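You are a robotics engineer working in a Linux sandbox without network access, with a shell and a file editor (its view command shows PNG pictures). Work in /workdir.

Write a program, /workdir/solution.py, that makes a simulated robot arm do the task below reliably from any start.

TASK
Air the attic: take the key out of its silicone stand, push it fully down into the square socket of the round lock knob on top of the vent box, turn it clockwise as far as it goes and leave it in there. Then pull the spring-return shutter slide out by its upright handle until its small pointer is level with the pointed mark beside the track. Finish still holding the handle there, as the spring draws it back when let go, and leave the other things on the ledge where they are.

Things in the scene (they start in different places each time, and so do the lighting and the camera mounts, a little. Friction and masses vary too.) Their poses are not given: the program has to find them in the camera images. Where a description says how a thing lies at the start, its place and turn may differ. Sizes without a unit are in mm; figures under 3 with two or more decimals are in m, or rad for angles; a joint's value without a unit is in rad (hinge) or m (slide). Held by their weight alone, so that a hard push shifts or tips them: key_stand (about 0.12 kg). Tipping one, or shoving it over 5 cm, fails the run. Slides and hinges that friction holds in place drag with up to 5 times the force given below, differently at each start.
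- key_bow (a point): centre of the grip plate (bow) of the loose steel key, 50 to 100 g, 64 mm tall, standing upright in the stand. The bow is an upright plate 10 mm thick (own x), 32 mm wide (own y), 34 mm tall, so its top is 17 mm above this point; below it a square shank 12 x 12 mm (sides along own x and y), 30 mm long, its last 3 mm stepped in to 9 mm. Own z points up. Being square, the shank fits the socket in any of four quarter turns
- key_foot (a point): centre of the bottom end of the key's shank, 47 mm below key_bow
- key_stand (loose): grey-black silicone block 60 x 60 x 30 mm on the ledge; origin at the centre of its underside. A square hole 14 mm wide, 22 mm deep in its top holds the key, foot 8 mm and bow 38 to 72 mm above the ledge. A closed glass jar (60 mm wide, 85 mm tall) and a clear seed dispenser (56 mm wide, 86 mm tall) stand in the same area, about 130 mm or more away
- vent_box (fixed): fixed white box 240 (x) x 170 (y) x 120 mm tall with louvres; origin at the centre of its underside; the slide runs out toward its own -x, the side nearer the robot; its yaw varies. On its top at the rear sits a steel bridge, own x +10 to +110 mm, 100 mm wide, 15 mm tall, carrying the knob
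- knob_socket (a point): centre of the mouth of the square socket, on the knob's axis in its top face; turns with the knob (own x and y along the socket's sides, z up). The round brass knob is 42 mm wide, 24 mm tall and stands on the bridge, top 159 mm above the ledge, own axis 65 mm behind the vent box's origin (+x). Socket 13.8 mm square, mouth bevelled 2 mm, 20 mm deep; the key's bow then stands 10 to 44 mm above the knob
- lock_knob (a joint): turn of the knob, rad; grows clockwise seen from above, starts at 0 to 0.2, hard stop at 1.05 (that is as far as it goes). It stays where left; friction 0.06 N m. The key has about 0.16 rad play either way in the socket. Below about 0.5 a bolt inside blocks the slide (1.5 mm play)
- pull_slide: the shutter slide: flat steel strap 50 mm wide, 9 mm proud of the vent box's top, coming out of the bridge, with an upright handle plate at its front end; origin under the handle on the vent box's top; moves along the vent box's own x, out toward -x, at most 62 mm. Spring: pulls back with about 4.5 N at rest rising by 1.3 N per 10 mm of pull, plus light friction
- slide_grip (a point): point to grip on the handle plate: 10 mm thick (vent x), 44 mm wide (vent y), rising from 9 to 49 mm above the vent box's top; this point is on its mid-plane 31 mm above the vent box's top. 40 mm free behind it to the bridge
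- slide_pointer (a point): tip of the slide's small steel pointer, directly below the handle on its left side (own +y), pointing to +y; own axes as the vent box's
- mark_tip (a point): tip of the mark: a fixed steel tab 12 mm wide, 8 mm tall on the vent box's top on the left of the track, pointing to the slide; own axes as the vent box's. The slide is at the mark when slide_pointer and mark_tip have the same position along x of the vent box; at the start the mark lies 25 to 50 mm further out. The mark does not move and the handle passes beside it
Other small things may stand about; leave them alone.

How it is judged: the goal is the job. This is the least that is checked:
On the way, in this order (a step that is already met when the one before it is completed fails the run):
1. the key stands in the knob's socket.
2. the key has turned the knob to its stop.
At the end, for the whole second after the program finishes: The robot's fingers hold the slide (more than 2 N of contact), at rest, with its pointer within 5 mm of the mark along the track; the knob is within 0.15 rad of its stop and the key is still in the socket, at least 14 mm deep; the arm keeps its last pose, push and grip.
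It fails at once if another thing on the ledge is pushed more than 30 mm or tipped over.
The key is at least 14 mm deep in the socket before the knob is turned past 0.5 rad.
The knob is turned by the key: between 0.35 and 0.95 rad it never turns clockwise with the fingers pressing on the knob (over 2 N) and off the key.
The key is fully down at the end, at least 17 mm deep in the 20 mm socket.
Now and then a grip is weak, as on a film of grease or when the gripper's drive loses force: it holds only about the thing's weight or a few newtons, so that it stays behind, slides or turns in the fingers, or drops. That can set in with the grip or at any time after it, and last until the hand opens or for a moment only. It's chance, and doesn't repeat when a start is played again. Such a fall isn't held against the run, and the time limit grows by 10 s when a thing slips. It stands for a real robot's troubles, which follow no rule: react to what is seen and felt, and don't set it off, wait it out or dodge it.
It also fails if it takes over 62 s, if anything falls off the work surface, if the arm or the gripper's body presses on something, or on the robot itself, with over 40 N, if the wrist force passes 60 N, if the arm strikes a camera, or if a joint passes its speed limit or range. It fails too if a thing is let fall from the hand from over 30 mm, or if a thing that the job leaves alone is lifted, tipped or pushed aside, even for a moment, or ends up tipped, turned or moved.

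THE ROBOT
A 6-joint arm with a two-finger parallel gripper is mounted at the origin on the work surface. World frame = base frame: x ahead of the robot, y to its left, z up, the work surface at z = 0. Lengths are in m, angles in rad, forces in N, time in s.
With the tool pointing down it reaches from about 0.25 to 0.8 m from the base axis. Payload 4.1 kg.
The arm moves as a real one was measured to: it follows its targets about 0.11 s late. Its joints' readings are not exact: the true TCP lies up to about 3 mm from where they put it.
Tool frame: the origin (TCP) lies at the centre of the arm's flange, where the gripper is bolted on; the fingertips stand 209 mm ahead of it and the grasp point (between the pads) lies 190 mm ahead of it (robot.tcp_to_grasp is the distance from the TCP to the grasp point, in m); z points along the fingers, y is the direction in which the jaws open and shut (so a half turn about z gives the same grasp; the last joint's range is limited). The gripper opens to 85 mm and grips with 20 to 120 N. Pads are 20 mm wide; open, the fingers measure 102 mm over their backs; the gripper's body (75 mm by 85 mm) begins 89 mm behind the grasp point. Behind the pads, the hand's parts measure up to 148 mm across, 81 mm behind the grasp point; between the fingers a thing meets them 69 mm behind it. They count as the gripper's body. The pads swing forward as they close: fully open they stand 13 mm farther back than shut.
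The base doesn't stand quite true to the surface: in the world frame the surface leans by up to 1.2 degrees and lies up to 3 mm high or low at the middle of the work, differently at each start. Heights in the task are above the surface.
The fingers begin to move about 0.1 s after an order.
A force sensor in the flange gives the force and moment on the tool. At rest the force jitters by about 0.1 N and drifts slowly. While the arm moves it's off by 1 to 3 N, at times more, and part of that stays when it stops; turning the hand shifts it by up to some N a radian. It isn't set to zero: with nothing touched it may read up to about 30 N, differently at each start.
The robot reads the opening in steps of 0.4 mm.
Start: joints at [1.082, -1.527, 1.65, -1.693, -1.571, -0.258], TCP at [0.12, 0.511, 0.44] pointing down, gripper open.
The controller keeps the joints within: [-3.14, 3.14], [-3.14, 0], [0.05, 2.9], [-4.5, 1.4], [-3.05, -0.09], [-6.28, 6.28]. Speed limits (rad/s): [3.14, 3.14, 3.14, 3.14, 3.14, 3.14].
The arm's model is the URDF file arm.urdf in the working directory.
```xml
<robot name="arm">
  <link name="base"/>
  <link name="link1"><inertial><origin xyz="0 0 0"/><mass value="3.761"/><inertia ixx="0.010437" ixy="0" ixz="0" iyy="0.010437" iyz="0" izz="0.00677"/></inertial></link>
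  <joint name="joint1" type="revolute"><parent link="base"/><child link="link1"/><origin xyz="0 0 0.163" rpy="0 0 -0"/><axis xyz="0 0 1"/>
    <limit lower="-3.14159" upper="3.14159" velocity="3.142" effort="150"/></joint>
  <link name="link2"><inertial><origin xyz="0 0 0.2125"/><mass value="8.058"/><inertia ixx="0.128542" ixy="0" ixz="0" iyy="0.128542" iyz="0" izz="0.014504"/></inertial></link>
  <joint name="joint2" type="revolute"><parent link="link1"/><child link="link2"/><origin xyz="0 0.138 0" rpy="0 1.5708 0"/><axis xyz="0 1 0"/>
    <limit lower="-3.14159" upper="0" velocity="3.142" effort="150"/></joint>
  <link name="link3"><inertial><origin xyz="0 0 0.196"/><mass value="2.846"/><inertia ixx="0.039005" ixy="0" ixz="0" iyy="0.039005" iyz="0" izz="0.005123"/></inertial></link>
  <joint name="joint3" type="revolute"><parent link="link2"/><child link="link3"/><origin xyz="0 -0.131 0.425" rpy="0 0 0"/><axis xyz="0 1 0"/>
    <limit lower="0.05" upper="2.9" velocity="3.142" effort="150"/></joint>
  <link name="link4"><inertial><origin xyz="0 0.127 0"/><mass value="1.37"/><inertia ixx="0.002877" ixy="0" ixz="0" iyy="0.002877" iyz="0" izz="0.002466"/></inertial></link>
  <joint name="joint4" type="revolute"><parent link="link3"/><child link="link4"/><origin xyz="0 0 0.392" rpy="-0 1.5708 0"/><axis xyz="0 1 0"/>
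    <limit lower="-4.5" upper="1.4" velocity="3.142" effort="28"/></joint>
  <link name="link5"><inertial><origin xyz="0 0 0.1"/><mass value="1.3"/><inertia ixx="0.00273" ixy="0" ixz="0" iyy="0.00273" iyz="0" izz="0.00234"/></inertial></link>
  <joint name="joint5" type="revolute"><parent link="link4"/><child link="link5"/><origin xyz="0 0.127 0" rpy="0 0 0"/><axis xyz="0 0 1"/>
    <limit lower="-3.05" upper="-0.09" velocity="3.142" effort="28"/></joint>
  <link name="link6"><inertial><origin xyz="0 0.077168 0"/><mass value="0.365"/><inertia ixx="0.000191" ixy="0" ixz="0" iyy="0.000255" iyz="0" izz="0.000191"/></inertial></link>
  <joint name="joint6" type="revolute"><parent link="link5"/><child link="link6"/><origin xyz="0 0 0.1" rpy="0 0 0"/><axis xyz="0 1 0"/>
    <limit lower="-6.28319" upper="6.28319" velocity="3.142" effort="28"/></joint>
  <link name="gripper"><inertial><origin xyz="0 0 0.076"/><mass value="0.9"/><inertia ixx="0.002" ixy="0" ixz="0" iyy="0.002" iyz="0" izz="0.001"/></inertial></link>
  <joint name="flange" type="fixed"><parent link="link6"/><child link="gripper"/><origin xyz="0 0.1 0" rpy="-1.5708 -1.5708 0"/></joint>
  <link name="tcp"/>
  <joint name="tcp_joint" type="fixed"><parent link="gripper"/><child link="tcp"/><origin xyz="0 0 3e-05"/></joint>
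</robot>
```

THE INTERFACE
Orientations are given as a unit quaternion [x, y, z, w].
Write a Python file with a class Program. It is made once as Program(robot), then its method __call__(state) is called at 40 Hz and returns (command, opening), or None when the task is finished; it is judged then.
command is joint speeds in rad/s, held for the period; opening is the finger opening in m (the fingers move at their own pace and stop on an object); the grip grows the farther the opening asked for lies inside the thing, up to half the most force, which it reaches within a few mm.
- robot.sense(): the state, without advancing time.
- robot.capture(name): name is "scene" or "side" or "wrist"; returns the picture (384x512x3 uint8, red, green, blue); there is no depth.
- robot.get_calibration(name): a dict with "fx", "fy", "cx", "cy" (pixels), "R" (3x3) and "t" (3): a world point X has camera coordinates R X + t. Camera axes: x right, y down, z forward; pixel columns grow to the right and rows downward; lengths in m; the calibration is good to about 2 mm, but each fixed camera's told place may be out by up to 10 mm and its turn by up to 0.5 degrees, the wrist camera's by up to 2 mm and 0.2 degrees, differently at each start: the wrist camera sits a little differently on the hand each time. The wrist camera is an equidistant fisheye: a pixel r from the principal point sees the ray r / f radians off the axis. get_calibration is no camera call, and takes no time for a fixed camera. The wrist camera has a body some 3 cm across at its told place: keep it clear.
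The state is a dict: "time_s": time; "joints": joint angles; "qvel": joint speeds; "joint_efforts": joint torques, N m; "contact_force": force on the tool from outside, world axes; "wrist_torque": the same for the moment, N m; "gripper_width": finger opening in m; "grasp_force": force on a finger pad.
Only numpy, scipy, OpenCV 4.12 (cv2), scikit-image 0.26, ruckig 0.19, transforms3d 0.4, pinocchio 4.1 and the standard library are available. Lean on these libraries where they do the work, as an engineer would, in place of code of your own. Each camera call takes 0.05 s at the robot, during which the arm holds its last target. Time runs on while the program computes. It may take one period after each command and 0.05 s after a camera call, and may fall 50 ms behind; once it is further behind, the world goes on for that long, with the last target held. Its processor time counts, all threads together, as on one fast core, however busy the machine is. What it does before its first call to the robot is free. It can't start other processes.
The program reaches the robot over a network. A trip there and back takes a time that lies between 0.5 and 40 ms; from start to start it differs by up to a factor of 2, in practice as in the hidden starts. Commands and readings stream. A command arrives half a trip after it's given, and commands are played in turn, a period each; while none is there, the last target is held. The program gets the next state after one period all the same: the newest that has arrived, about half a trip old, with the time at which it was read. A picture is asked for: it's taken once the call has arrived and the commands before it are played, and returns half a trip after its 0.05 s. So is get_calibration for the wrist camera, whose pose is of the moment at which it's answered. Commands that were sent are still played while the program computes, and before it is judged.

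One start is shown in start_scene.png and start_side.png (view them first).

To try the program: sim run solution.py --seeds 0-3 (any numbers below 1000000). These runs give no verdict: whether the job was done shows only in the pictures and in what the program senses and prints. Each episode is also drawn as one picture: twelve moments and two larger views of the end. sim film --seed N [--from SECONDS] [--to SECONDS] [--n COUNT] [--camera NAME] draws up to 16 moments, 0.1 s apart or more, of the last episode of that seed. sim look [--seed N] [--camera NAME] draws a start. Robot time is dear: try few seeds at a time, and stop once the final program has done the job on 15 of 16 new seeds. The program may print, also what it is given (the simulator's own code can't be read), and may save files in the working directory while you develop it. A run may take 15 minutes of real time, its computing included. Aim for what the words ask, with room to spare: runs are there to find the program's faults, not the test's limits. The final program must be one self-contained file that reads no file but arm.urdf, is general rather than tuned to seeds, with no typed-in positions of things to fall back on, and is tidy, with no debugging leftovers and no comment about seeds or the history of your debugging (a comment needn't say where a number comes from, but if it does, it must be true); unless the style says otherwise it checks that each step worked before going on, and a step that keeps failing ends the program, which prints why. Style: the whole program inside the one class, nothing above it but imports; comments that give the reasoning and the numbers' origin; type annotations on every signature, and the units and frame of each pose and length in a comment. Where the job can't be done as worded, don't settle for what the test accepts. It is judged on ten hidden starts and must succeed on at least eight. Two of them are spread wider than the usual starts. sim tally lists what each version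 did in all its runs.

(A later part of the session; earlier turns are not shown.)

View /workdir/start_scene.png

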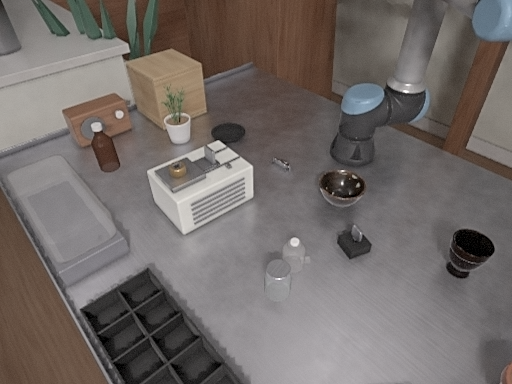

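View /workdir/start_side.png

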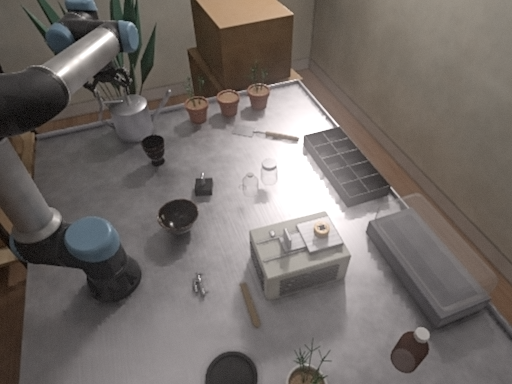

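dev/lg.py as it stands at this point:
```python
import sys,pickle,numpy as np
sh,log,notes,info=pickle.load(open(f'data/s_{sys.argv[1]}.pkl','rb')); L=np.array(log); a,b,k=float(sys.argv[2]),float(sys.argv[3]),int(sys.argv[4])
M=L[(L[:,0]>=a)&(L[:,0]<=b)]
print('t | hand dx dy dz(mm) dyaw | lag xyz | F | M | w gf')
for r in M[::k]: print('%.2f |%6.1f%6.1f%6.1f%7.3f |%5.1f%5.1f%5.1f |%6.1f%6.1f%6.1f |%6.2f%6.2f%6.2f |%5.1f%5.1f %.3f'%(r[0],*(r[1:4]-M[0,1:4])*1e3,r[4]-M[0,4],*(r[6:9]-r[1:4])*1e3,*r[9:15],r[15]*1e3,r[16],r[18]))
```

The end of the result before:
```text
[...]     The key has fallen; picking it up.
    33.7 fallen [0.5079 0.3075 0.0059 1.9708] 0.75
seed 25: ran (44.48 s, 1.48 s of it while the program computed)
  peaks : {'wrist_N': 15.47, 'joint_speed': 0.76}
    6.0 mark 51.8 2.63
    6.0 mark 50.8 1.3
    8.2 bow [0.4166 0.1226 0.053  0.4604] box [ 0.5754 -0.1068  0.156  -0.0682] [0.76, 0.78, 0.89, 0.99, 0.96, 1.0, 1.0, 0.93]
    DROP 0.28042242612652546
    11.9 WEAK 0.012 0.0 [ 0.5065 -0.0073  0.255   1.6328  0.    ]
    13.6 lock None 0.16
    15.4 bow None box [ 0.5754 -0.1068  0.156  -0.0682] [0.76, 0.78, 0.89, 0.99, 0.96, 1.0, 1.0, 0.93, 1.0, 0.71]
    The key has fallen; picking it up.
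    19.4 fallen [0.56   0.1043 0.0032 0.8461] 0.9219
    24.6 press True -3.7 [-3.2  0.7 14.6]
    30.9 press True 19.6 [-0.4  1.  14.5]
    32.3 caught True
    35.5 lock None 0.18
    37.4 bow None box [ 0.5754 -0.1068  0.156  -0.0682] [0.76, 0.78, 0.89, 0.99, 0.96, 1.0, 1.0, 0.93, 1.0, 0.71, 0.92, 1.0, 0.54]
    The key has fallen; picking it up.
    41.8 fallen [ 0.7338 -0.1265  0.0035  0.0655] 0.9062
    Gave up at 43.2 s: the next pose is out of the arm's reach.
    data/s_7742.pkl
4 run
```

```bash
cd /workdir; sim film --seed 25 --from 23 --to 34 --n 12 --camera wrist;  sim film --seed 25 --from 23 --to 34 --n 12 --camera side; ls -t pics | head -8; python3 dev/lg.py 7742 22.3 33 8
```

```text
picture: /workdir/pics/part_1_25.png
picture: /workdir/pics/part_2_25.png
part_2_25.png
part_1_25.png
film_31_25.png
film_31_24.png
film_31_23.png
film_31_22.png
t.png
film_27_21.png
t | hand dx dy dz(mm) dyaw | lag xyz | F | M | w gf
22.31 |   0.0   0.0   0.0  0.000 | -0.3 -0.0  2.3 |   1.5 -10.1  -0.0 |  0.84 -0.52 -0.20 | 47.9  0.0 0.440
22.51 |   0.0   0.0   0.0  0.000 | -0.0 -0.0 -0.0 |   0.8 -10.3   1.3 |  0.82 -0.51 -0.17 | 47.9  0.0 0.440
22.71 |   0.0   0.0  -1.5  0.000 |  0.0  0.0  1.4 |  -0.1  -0.1   0.3 | -0.02  0.01  0.02 | 47.9  0.0 0.440
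22.91 |   0.0   0.0  -5.5  0.000 |  0.0  0.0  2.2 |   0.3   0.4  -0.3 | -0.02  0.01  0.00 | 47.9  0.0 0.440
23.11 |   0.0   0.0  -9.5  0.000 |  0.0  0.0  2.2 |   1.0  -0.1  -1.0 | -0.01  0.04  0.00 | 47.9  0.0 0.440
23.31 |   0.0   0.0 -13.5  0.000 |  0.0  0.0  2.2 |   0.1   0.0   0.0 | -0.01 -0.02  0.01 | 47.9  0.0 0.440
23.51 |   0.0   0.0 -15.4  0.000 | -0.0 -0.0  0.9 |   0.4   0.5   0.4 | -0.02 -0.00  0.00 | 47.9  0.0 0.440
23.71 |   0.0   0.0 -16.9  0.000 | -0.0 -0.0  0.8 |  -0.0   0.5   0.0 | -0.01  0.01  0.01 | 47.9  0.0 0.440
23.91 |   0.0   0.0 -18.5  0.000 |  0.0  0.0  0.9 |   0.2   0.7  -0.4 | -0.03  0.01  0.02 | 47.9  0.0 0.440
24.11 |   0.0   0.0 -20.2  0.000 | -0.0 -0.0  0.9 |   0.5  -0.0  -0.3 |  0.00 -0.00 -0.01 | 47.9  0.0 0.440
24.31 |   0.0   0.0 -21.8  0.000 |  0.0  0.0  0.9 |  -0.5  -0.1   0.3 | -0.02 -0.00 -0.01 | 47.9  0.0 0.440
24.51 |   0.0   0.0 -22.6  0.000 |  0.1 -0.0  1.0 |  -3.0   1.0  13.1 | -0.75  2.18 -0.29 | 47.9  6.8 0.440
24.71 |  -0.0   0.0 -21.7  0.000 |  0.1 -0.0 -0.0 |  -3.2   1.0  14.3 | -0.82  2.41 -0.33 | 47.9  7.3 0.440
24.91 |  -0.0   0.0 -19.1  0.000 |  0.1  0.0 -0.4 |  -0.5   0.3  -0.6 | -0.03 -0.01  0.01 | 47.9  0.0 0.440
25.11 |  -0.0   0.0 -19.1  0.000 |  0.0  0.0  0.0 |   0.1   0.6  -0.5 | -0.02 -0.01  0.02 | 39.8  0.0 0.440
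25.31 |  -0.0   0.0 -19.1  0.000 |  0.3  0.0  0.6 |   0.4   1.7   6.9 | -0.45  0.76 -0.07 | 27.0 61.4 0.440
25.51 |  -0.0   0.0 -19.1  0.000 |  0.3  0.0  0.6 |   0.6   1.6   7.2 | -0.43  0.77 -0.09 | 27.0 61.4 0.440
25.71 |  -0.0   0.0  -6.2  0.000 | -0.1  0.0-11.1 |  -0.0   0.4  -3.4 |  0.12 -0.11 -0.00 | 27.0 60.7 0.440
25.91 |  -0.0   0.0  62.4  0.000 | -0.3 -0.0-41.2 |  -0.0   0.8  -2.5 |  0.11 -0.11  0.02 | 27.0 60.7 0.440
26.11 |  -0.0   0.0 142.4  0.000 |  0.5  0.1-44.0 |   1.7  -0.1  -2.2 |  0.09 -0.07  0.00 | 27.0 60.7 0.440
26.31 |  -0.0   0.0 216.3  0.000 |  0.6  0.1-38.2 |   0.9   1.4  -0.1 |  0.04 -0.04  0.00 | 27.0 60.7 0.440
26.51 |  -0.0   0.0 236.8  0.000 |  0.5  0.1 -6.2 |   0.5   0.2  -0.4 | -0.03  0.04 -0.00 | 27.0 60.7 0.440
26.71 |  -0.0   0.0 236.8 -0.053 |  0.0  0.1 -0.2 |   0.2   0.3  -2.4 |  0.13 -0.04 -0.02 | 27.0 60.7 0.418
26.91 |  -0.0   0.0 236.8 -0.367 | -0.1  0.4 -0.5 |   1.3   0.2  -1.0 | -0.04 -0.13  0.03 | 27.0 60.7 0.290
27.11 |  -0.0   0.0 236.8 -0.766 |  0.2 -0.3 -0.4 |   1.8  -0.7  -1.9 | -0.46  0.08  0.13 | 27.0 60.7 0.126
27.31 |  -0.0   0.0 236.8 -1.044 |  0.0 -0.3 -0.0 |   0.4   0.6  -2.2 | -0.60  0.46  0.20 | 27.0 60.7 0.013
27.51 |  -0.0  -0.1 236.8 -1.074 | -0.3  0.2  0.1 |   0.4   0.3  -2.6 | -0.52  0.55  0.24 | 27.0 60.7 -0.001
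27.71 |  -0.2 -13.1 236.8 -1.074 |  0.3  9.5 -0.1 |   0.6   2.1  -1.9 | -0.45  0.48  0.25 | 27.0 60.6 -0.070
27.91 |  -0.8 -48.2 236.8 -1.074 |  0.9 19.8 -0.2 |   1.9   0.9  -1.3 | -0.44  0.75  0.27 | 27.0 60.6 -0.258
28.11 |  -1.4 -85.6 236.8 -1.074 |  0.9 20.5 -0.2 |   0.8   2.9  -0.2 | -0.43  1.17  0.30 | 27.0 60.7 -0.458
28.31 |  -2.0-122.9 236.8 -1.074 |  1.0 20.5 -0.2 |   0.2   0.5  -1.6 | -0.35  1.51  0.36 | 27.0 60.7 -0.658
28.51 |  -2.6-160.3 236.8 -1.074 |  1.2 20.4 -0.3 |   1.3  -0.6  -2.1 | -0.33  1.80  0.42 | 27.0 60.7 -0.858
28.71 |  -3.2-196.0 236.8 -1.074 |  1.3 18.7 -0.4 |   0.3   1.3  -2.1 | -0.30  2.03  0.39 | 27.0 60.7 -1.050
28.91 |  -3.5-210.9 236.8 -1.074 |  0.4  5.4 -0.9 |  -0.6  -0.1  -2.6 | -0.35  2.28  0.34 | 27.0 60.7 -1.129
29.11 |  -3.5-211.1 232.0 -1.074 | -0.0  0.0  4.2 |   0.9   1.5  -1.6 | -0.30  2.14  0.41 | 27.0 60.7 -1.131
29.31 |  -3.5-211.1 193.5 -1.074 |  0.2 -0.1 21.8 |   2.2   1.1  -1.2 | -0.32  2.16  0.44 | 27.0 60.7 -1.131
29.51 |  -3.5-211.1 183.8 -1.074 | -0.0 -0.1  1.9 |   0.2   1.0  -2.6 | -0.28  2.37  0.43 | 27.0 60.7 -1.131
29.71 |  -3.5-211.1 183.8 -1.074 | -0.0 -0.0 -0.2 |   0.3   0.6  -1.4 | -0.30  2.22  0.43 | 27.0 60.7 -1.131
29.91 |  -3.5-211.1 182.3 -1.074 | -0.0  0.0  1.3 |  -0.3   0.1   0.2 | -0.01 -0.02  0.00 | 27.0 60.7 -1.131
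30.11 |  -3.5-211.1 178.3 -1.074 | -0.0  0.0  2.1 |   0.6   0.3  -0.4 |  0.01 -0.02 -0.01 | 27.0 60.7 -1.131
30.31 |  -3.5-211.1 174.3 -1.074 | -0.0  0.0  2.1 |   0.8   0.2  -0.8 |  0.02 -0.00  0.02 | 27.0 60.7 -1.131
30.51 |  -3.5-211.1 170.3 -1.074 | -0.0  0.0  2.1 |   0.7  -0.3   0.1 |  0.00  0.00  0.03 | 27.0 60.7 -1.131
30.71 |  -3.5-211.1 167.4 -1.074 |  0.2 -0.0  2.3 |   0.7   0.9   9.1 | -0.55 -2.58  0.05 | 27.0 61.0 -1.131
30.91 |  -3.5-211.1 167.3 -1.074 |  0.4 -0.1  2.1 |  -0.2   0.7  14.4 | -0.82 -3.74  0.10 | 27.0 61.2 -1.131
31.11 |  -3.5-211.1 169.3 -1.074 |  0.3 -0.1  0.5 |  -0.5   1.6   8.0 | -0.46 -2.18  0.06 | 27.0 61.0 -1.131
31.31 |  -4.2-214.1 169.3 -1.074 |  0.5  1.6  0.8 |   0.9   1.8   5.0 | -0.16 -1.73  0.41 | 27.0 60.8 -1.131
31.51 |  -4.2-214.1 169.3 -1.074 |  0.3  0.6  0.9 |   1.4   5.8   5.8 |  0.46 -1.91  1.44 | 27.0 60.7 -1.131
31.71 |  -3.4-210.9 169.3 -1.074 | -0.3 -2.1  0.8 |   0.1   2.0   5.0 | -0.13 -1.78  0.45 | 27.0 60.8 -1.131
31.91 |  -2.8-208.2 169.3 -1.074 | -0.0 -0.9  0.7 |  -0.1  -3.1   4.0 | -0.85 -1.31 -0.86 | 27.0 61.0 -1.131
32.11 |  -2.8-208.2 169.3 -1.074 |  0.0 -0.6  0.7 |  -0.8  -4.2   3.9 | -1.06 -1.24 -1.20 | 27.0 61.1 -1.131
32.31 |  -3.5-211.1 169.3 -1.074 |  0.5  1.3  0.7 |   1.4   0.8   4.4 | -0.13 -1.49  0.33 | 27.0 60.8 -1.131
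32.51 |  -3.5-211.1 169.3 -1.074 |  0.0  0.0  0.2 |   0.8   0.3   0.8 | -0.05 -0.20 -0.00 | 39.4  0.0 -1.131
32.71 |  -3.5-211.1 169.3 -1.074 |  0.0  0.0  0.0 |   1.5   0.2   0.4 | -0.05 -0.21  0.01 | 45.2  0.0 -1.131
32.91 |  -3.5-211.1 177.5 -1.074 | -0.0 -0.0 -7.5 |   0.9  -0.4  -0.3 | -0.02 -0.09  0.03 | 45.2  0.0 -1.131
```

View /workdir/pics/part_1_25.png

View /workdir/pics/part_2_25.png

View /workdir/pics/film_31_24.png

View /workdir/pics/film_31_22.png

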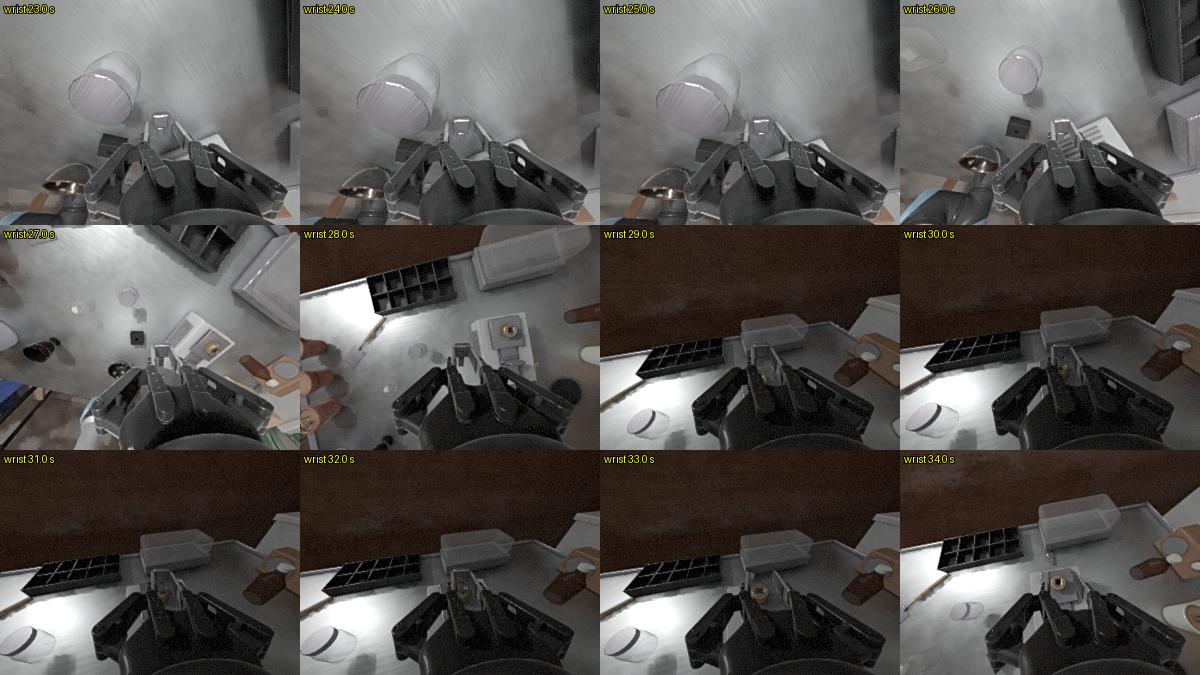

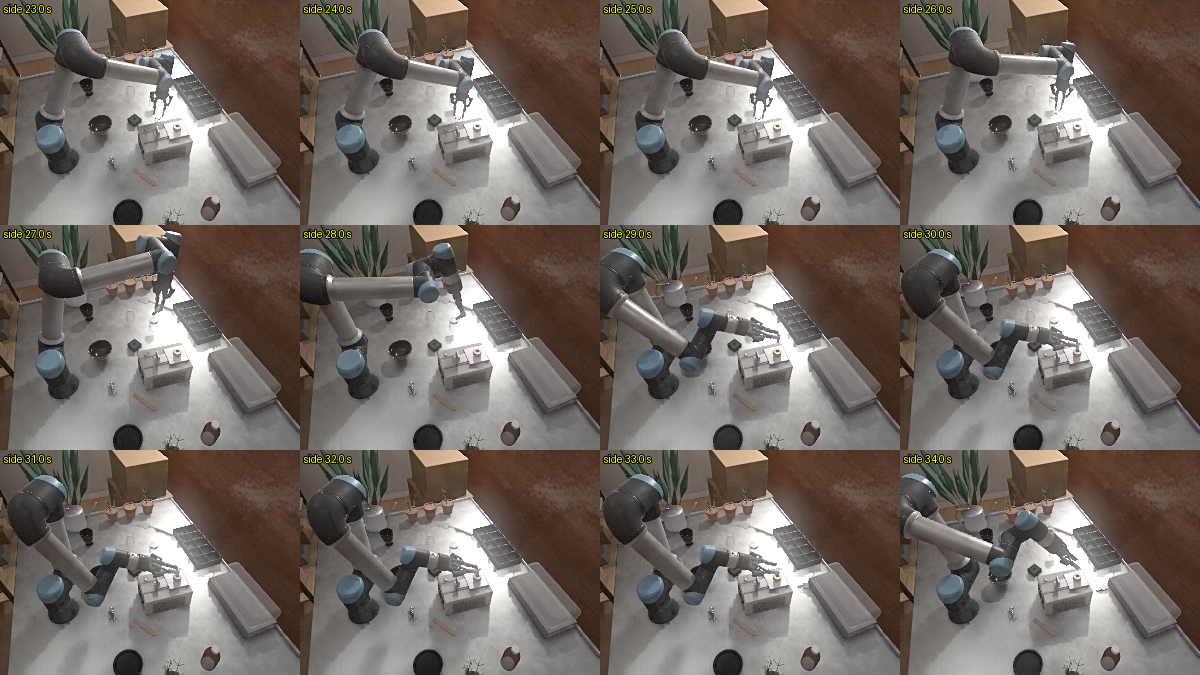

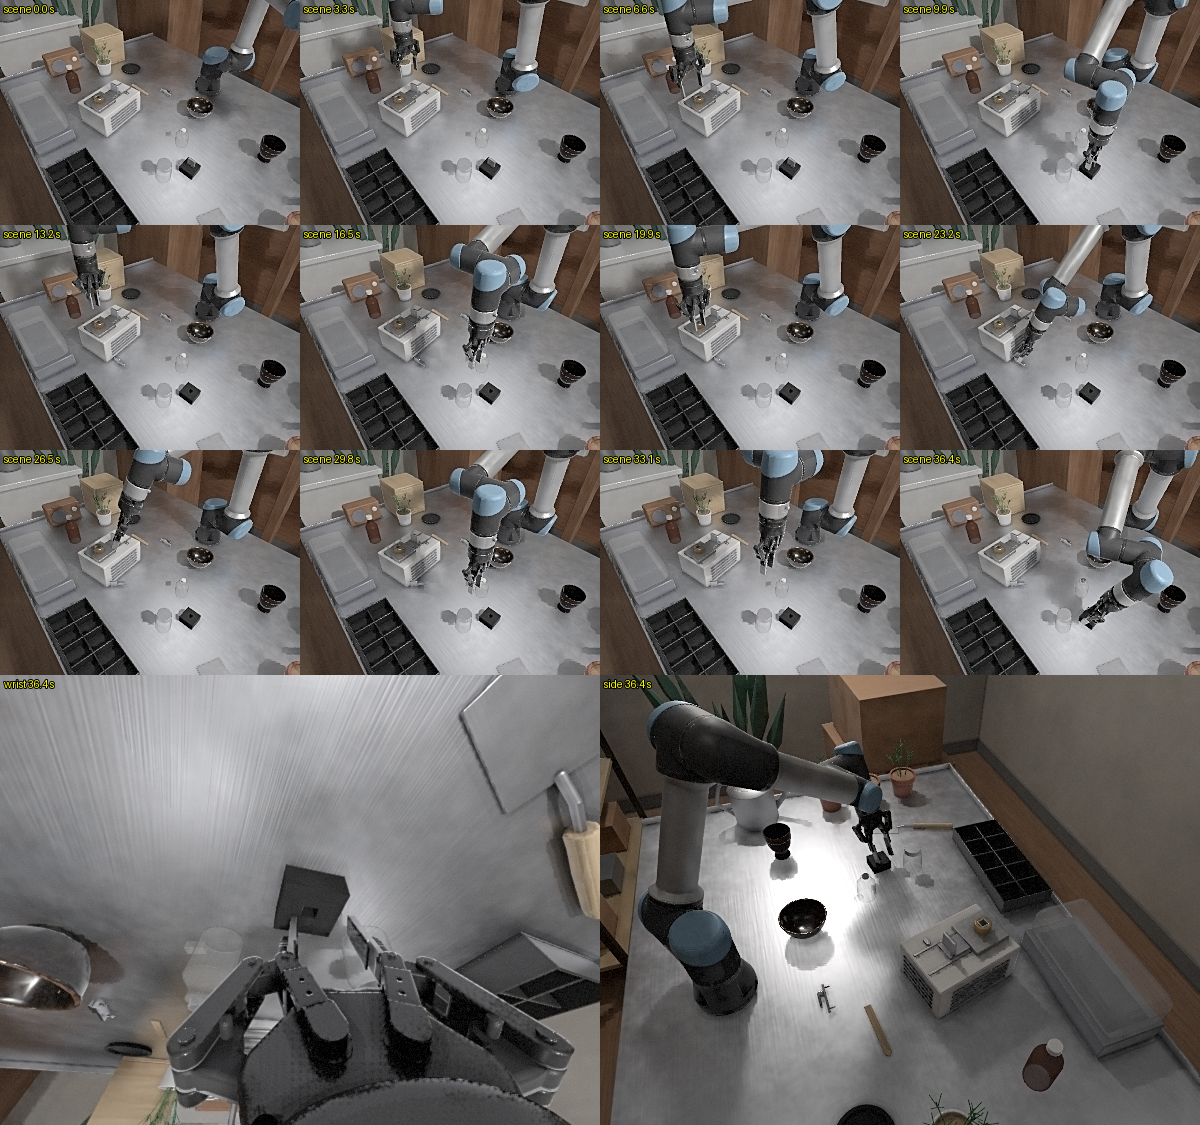

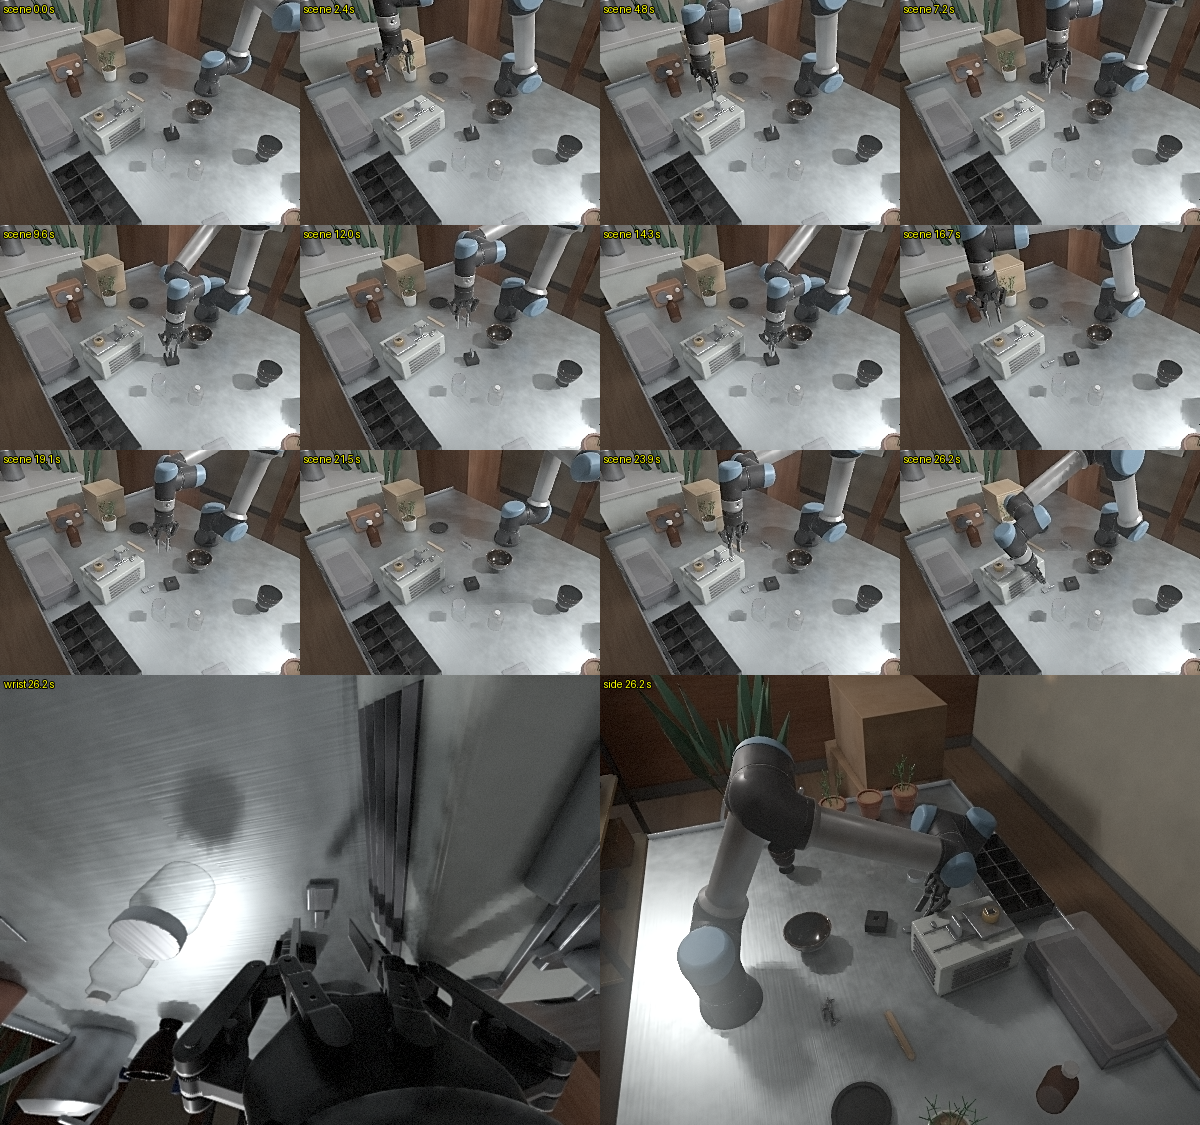

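```bash
cd /workdir; sim film --seed 25 --from 25.5 --to 31 --n 2 --camera wrist; sim film --seed 25 --from 29.8 --to 31 --n 2 --camera scene;  sim film --seed 25 --from 29.8 --to 31 --n 2 --camera side; python3 -c "
import cv2
for i in (3,4,5): print(cv2.imread(f'pics/part_{i}_25.png').shape)"
```

```text
picture: /workdir/pics/part_3_25.png
picture: /workdir/pics/part_4_25.png
picture: /workdir/pics/part_5_25.png
(450, 1200, 3)
(450, 1200, 3)
(450, 1200, 3)
```

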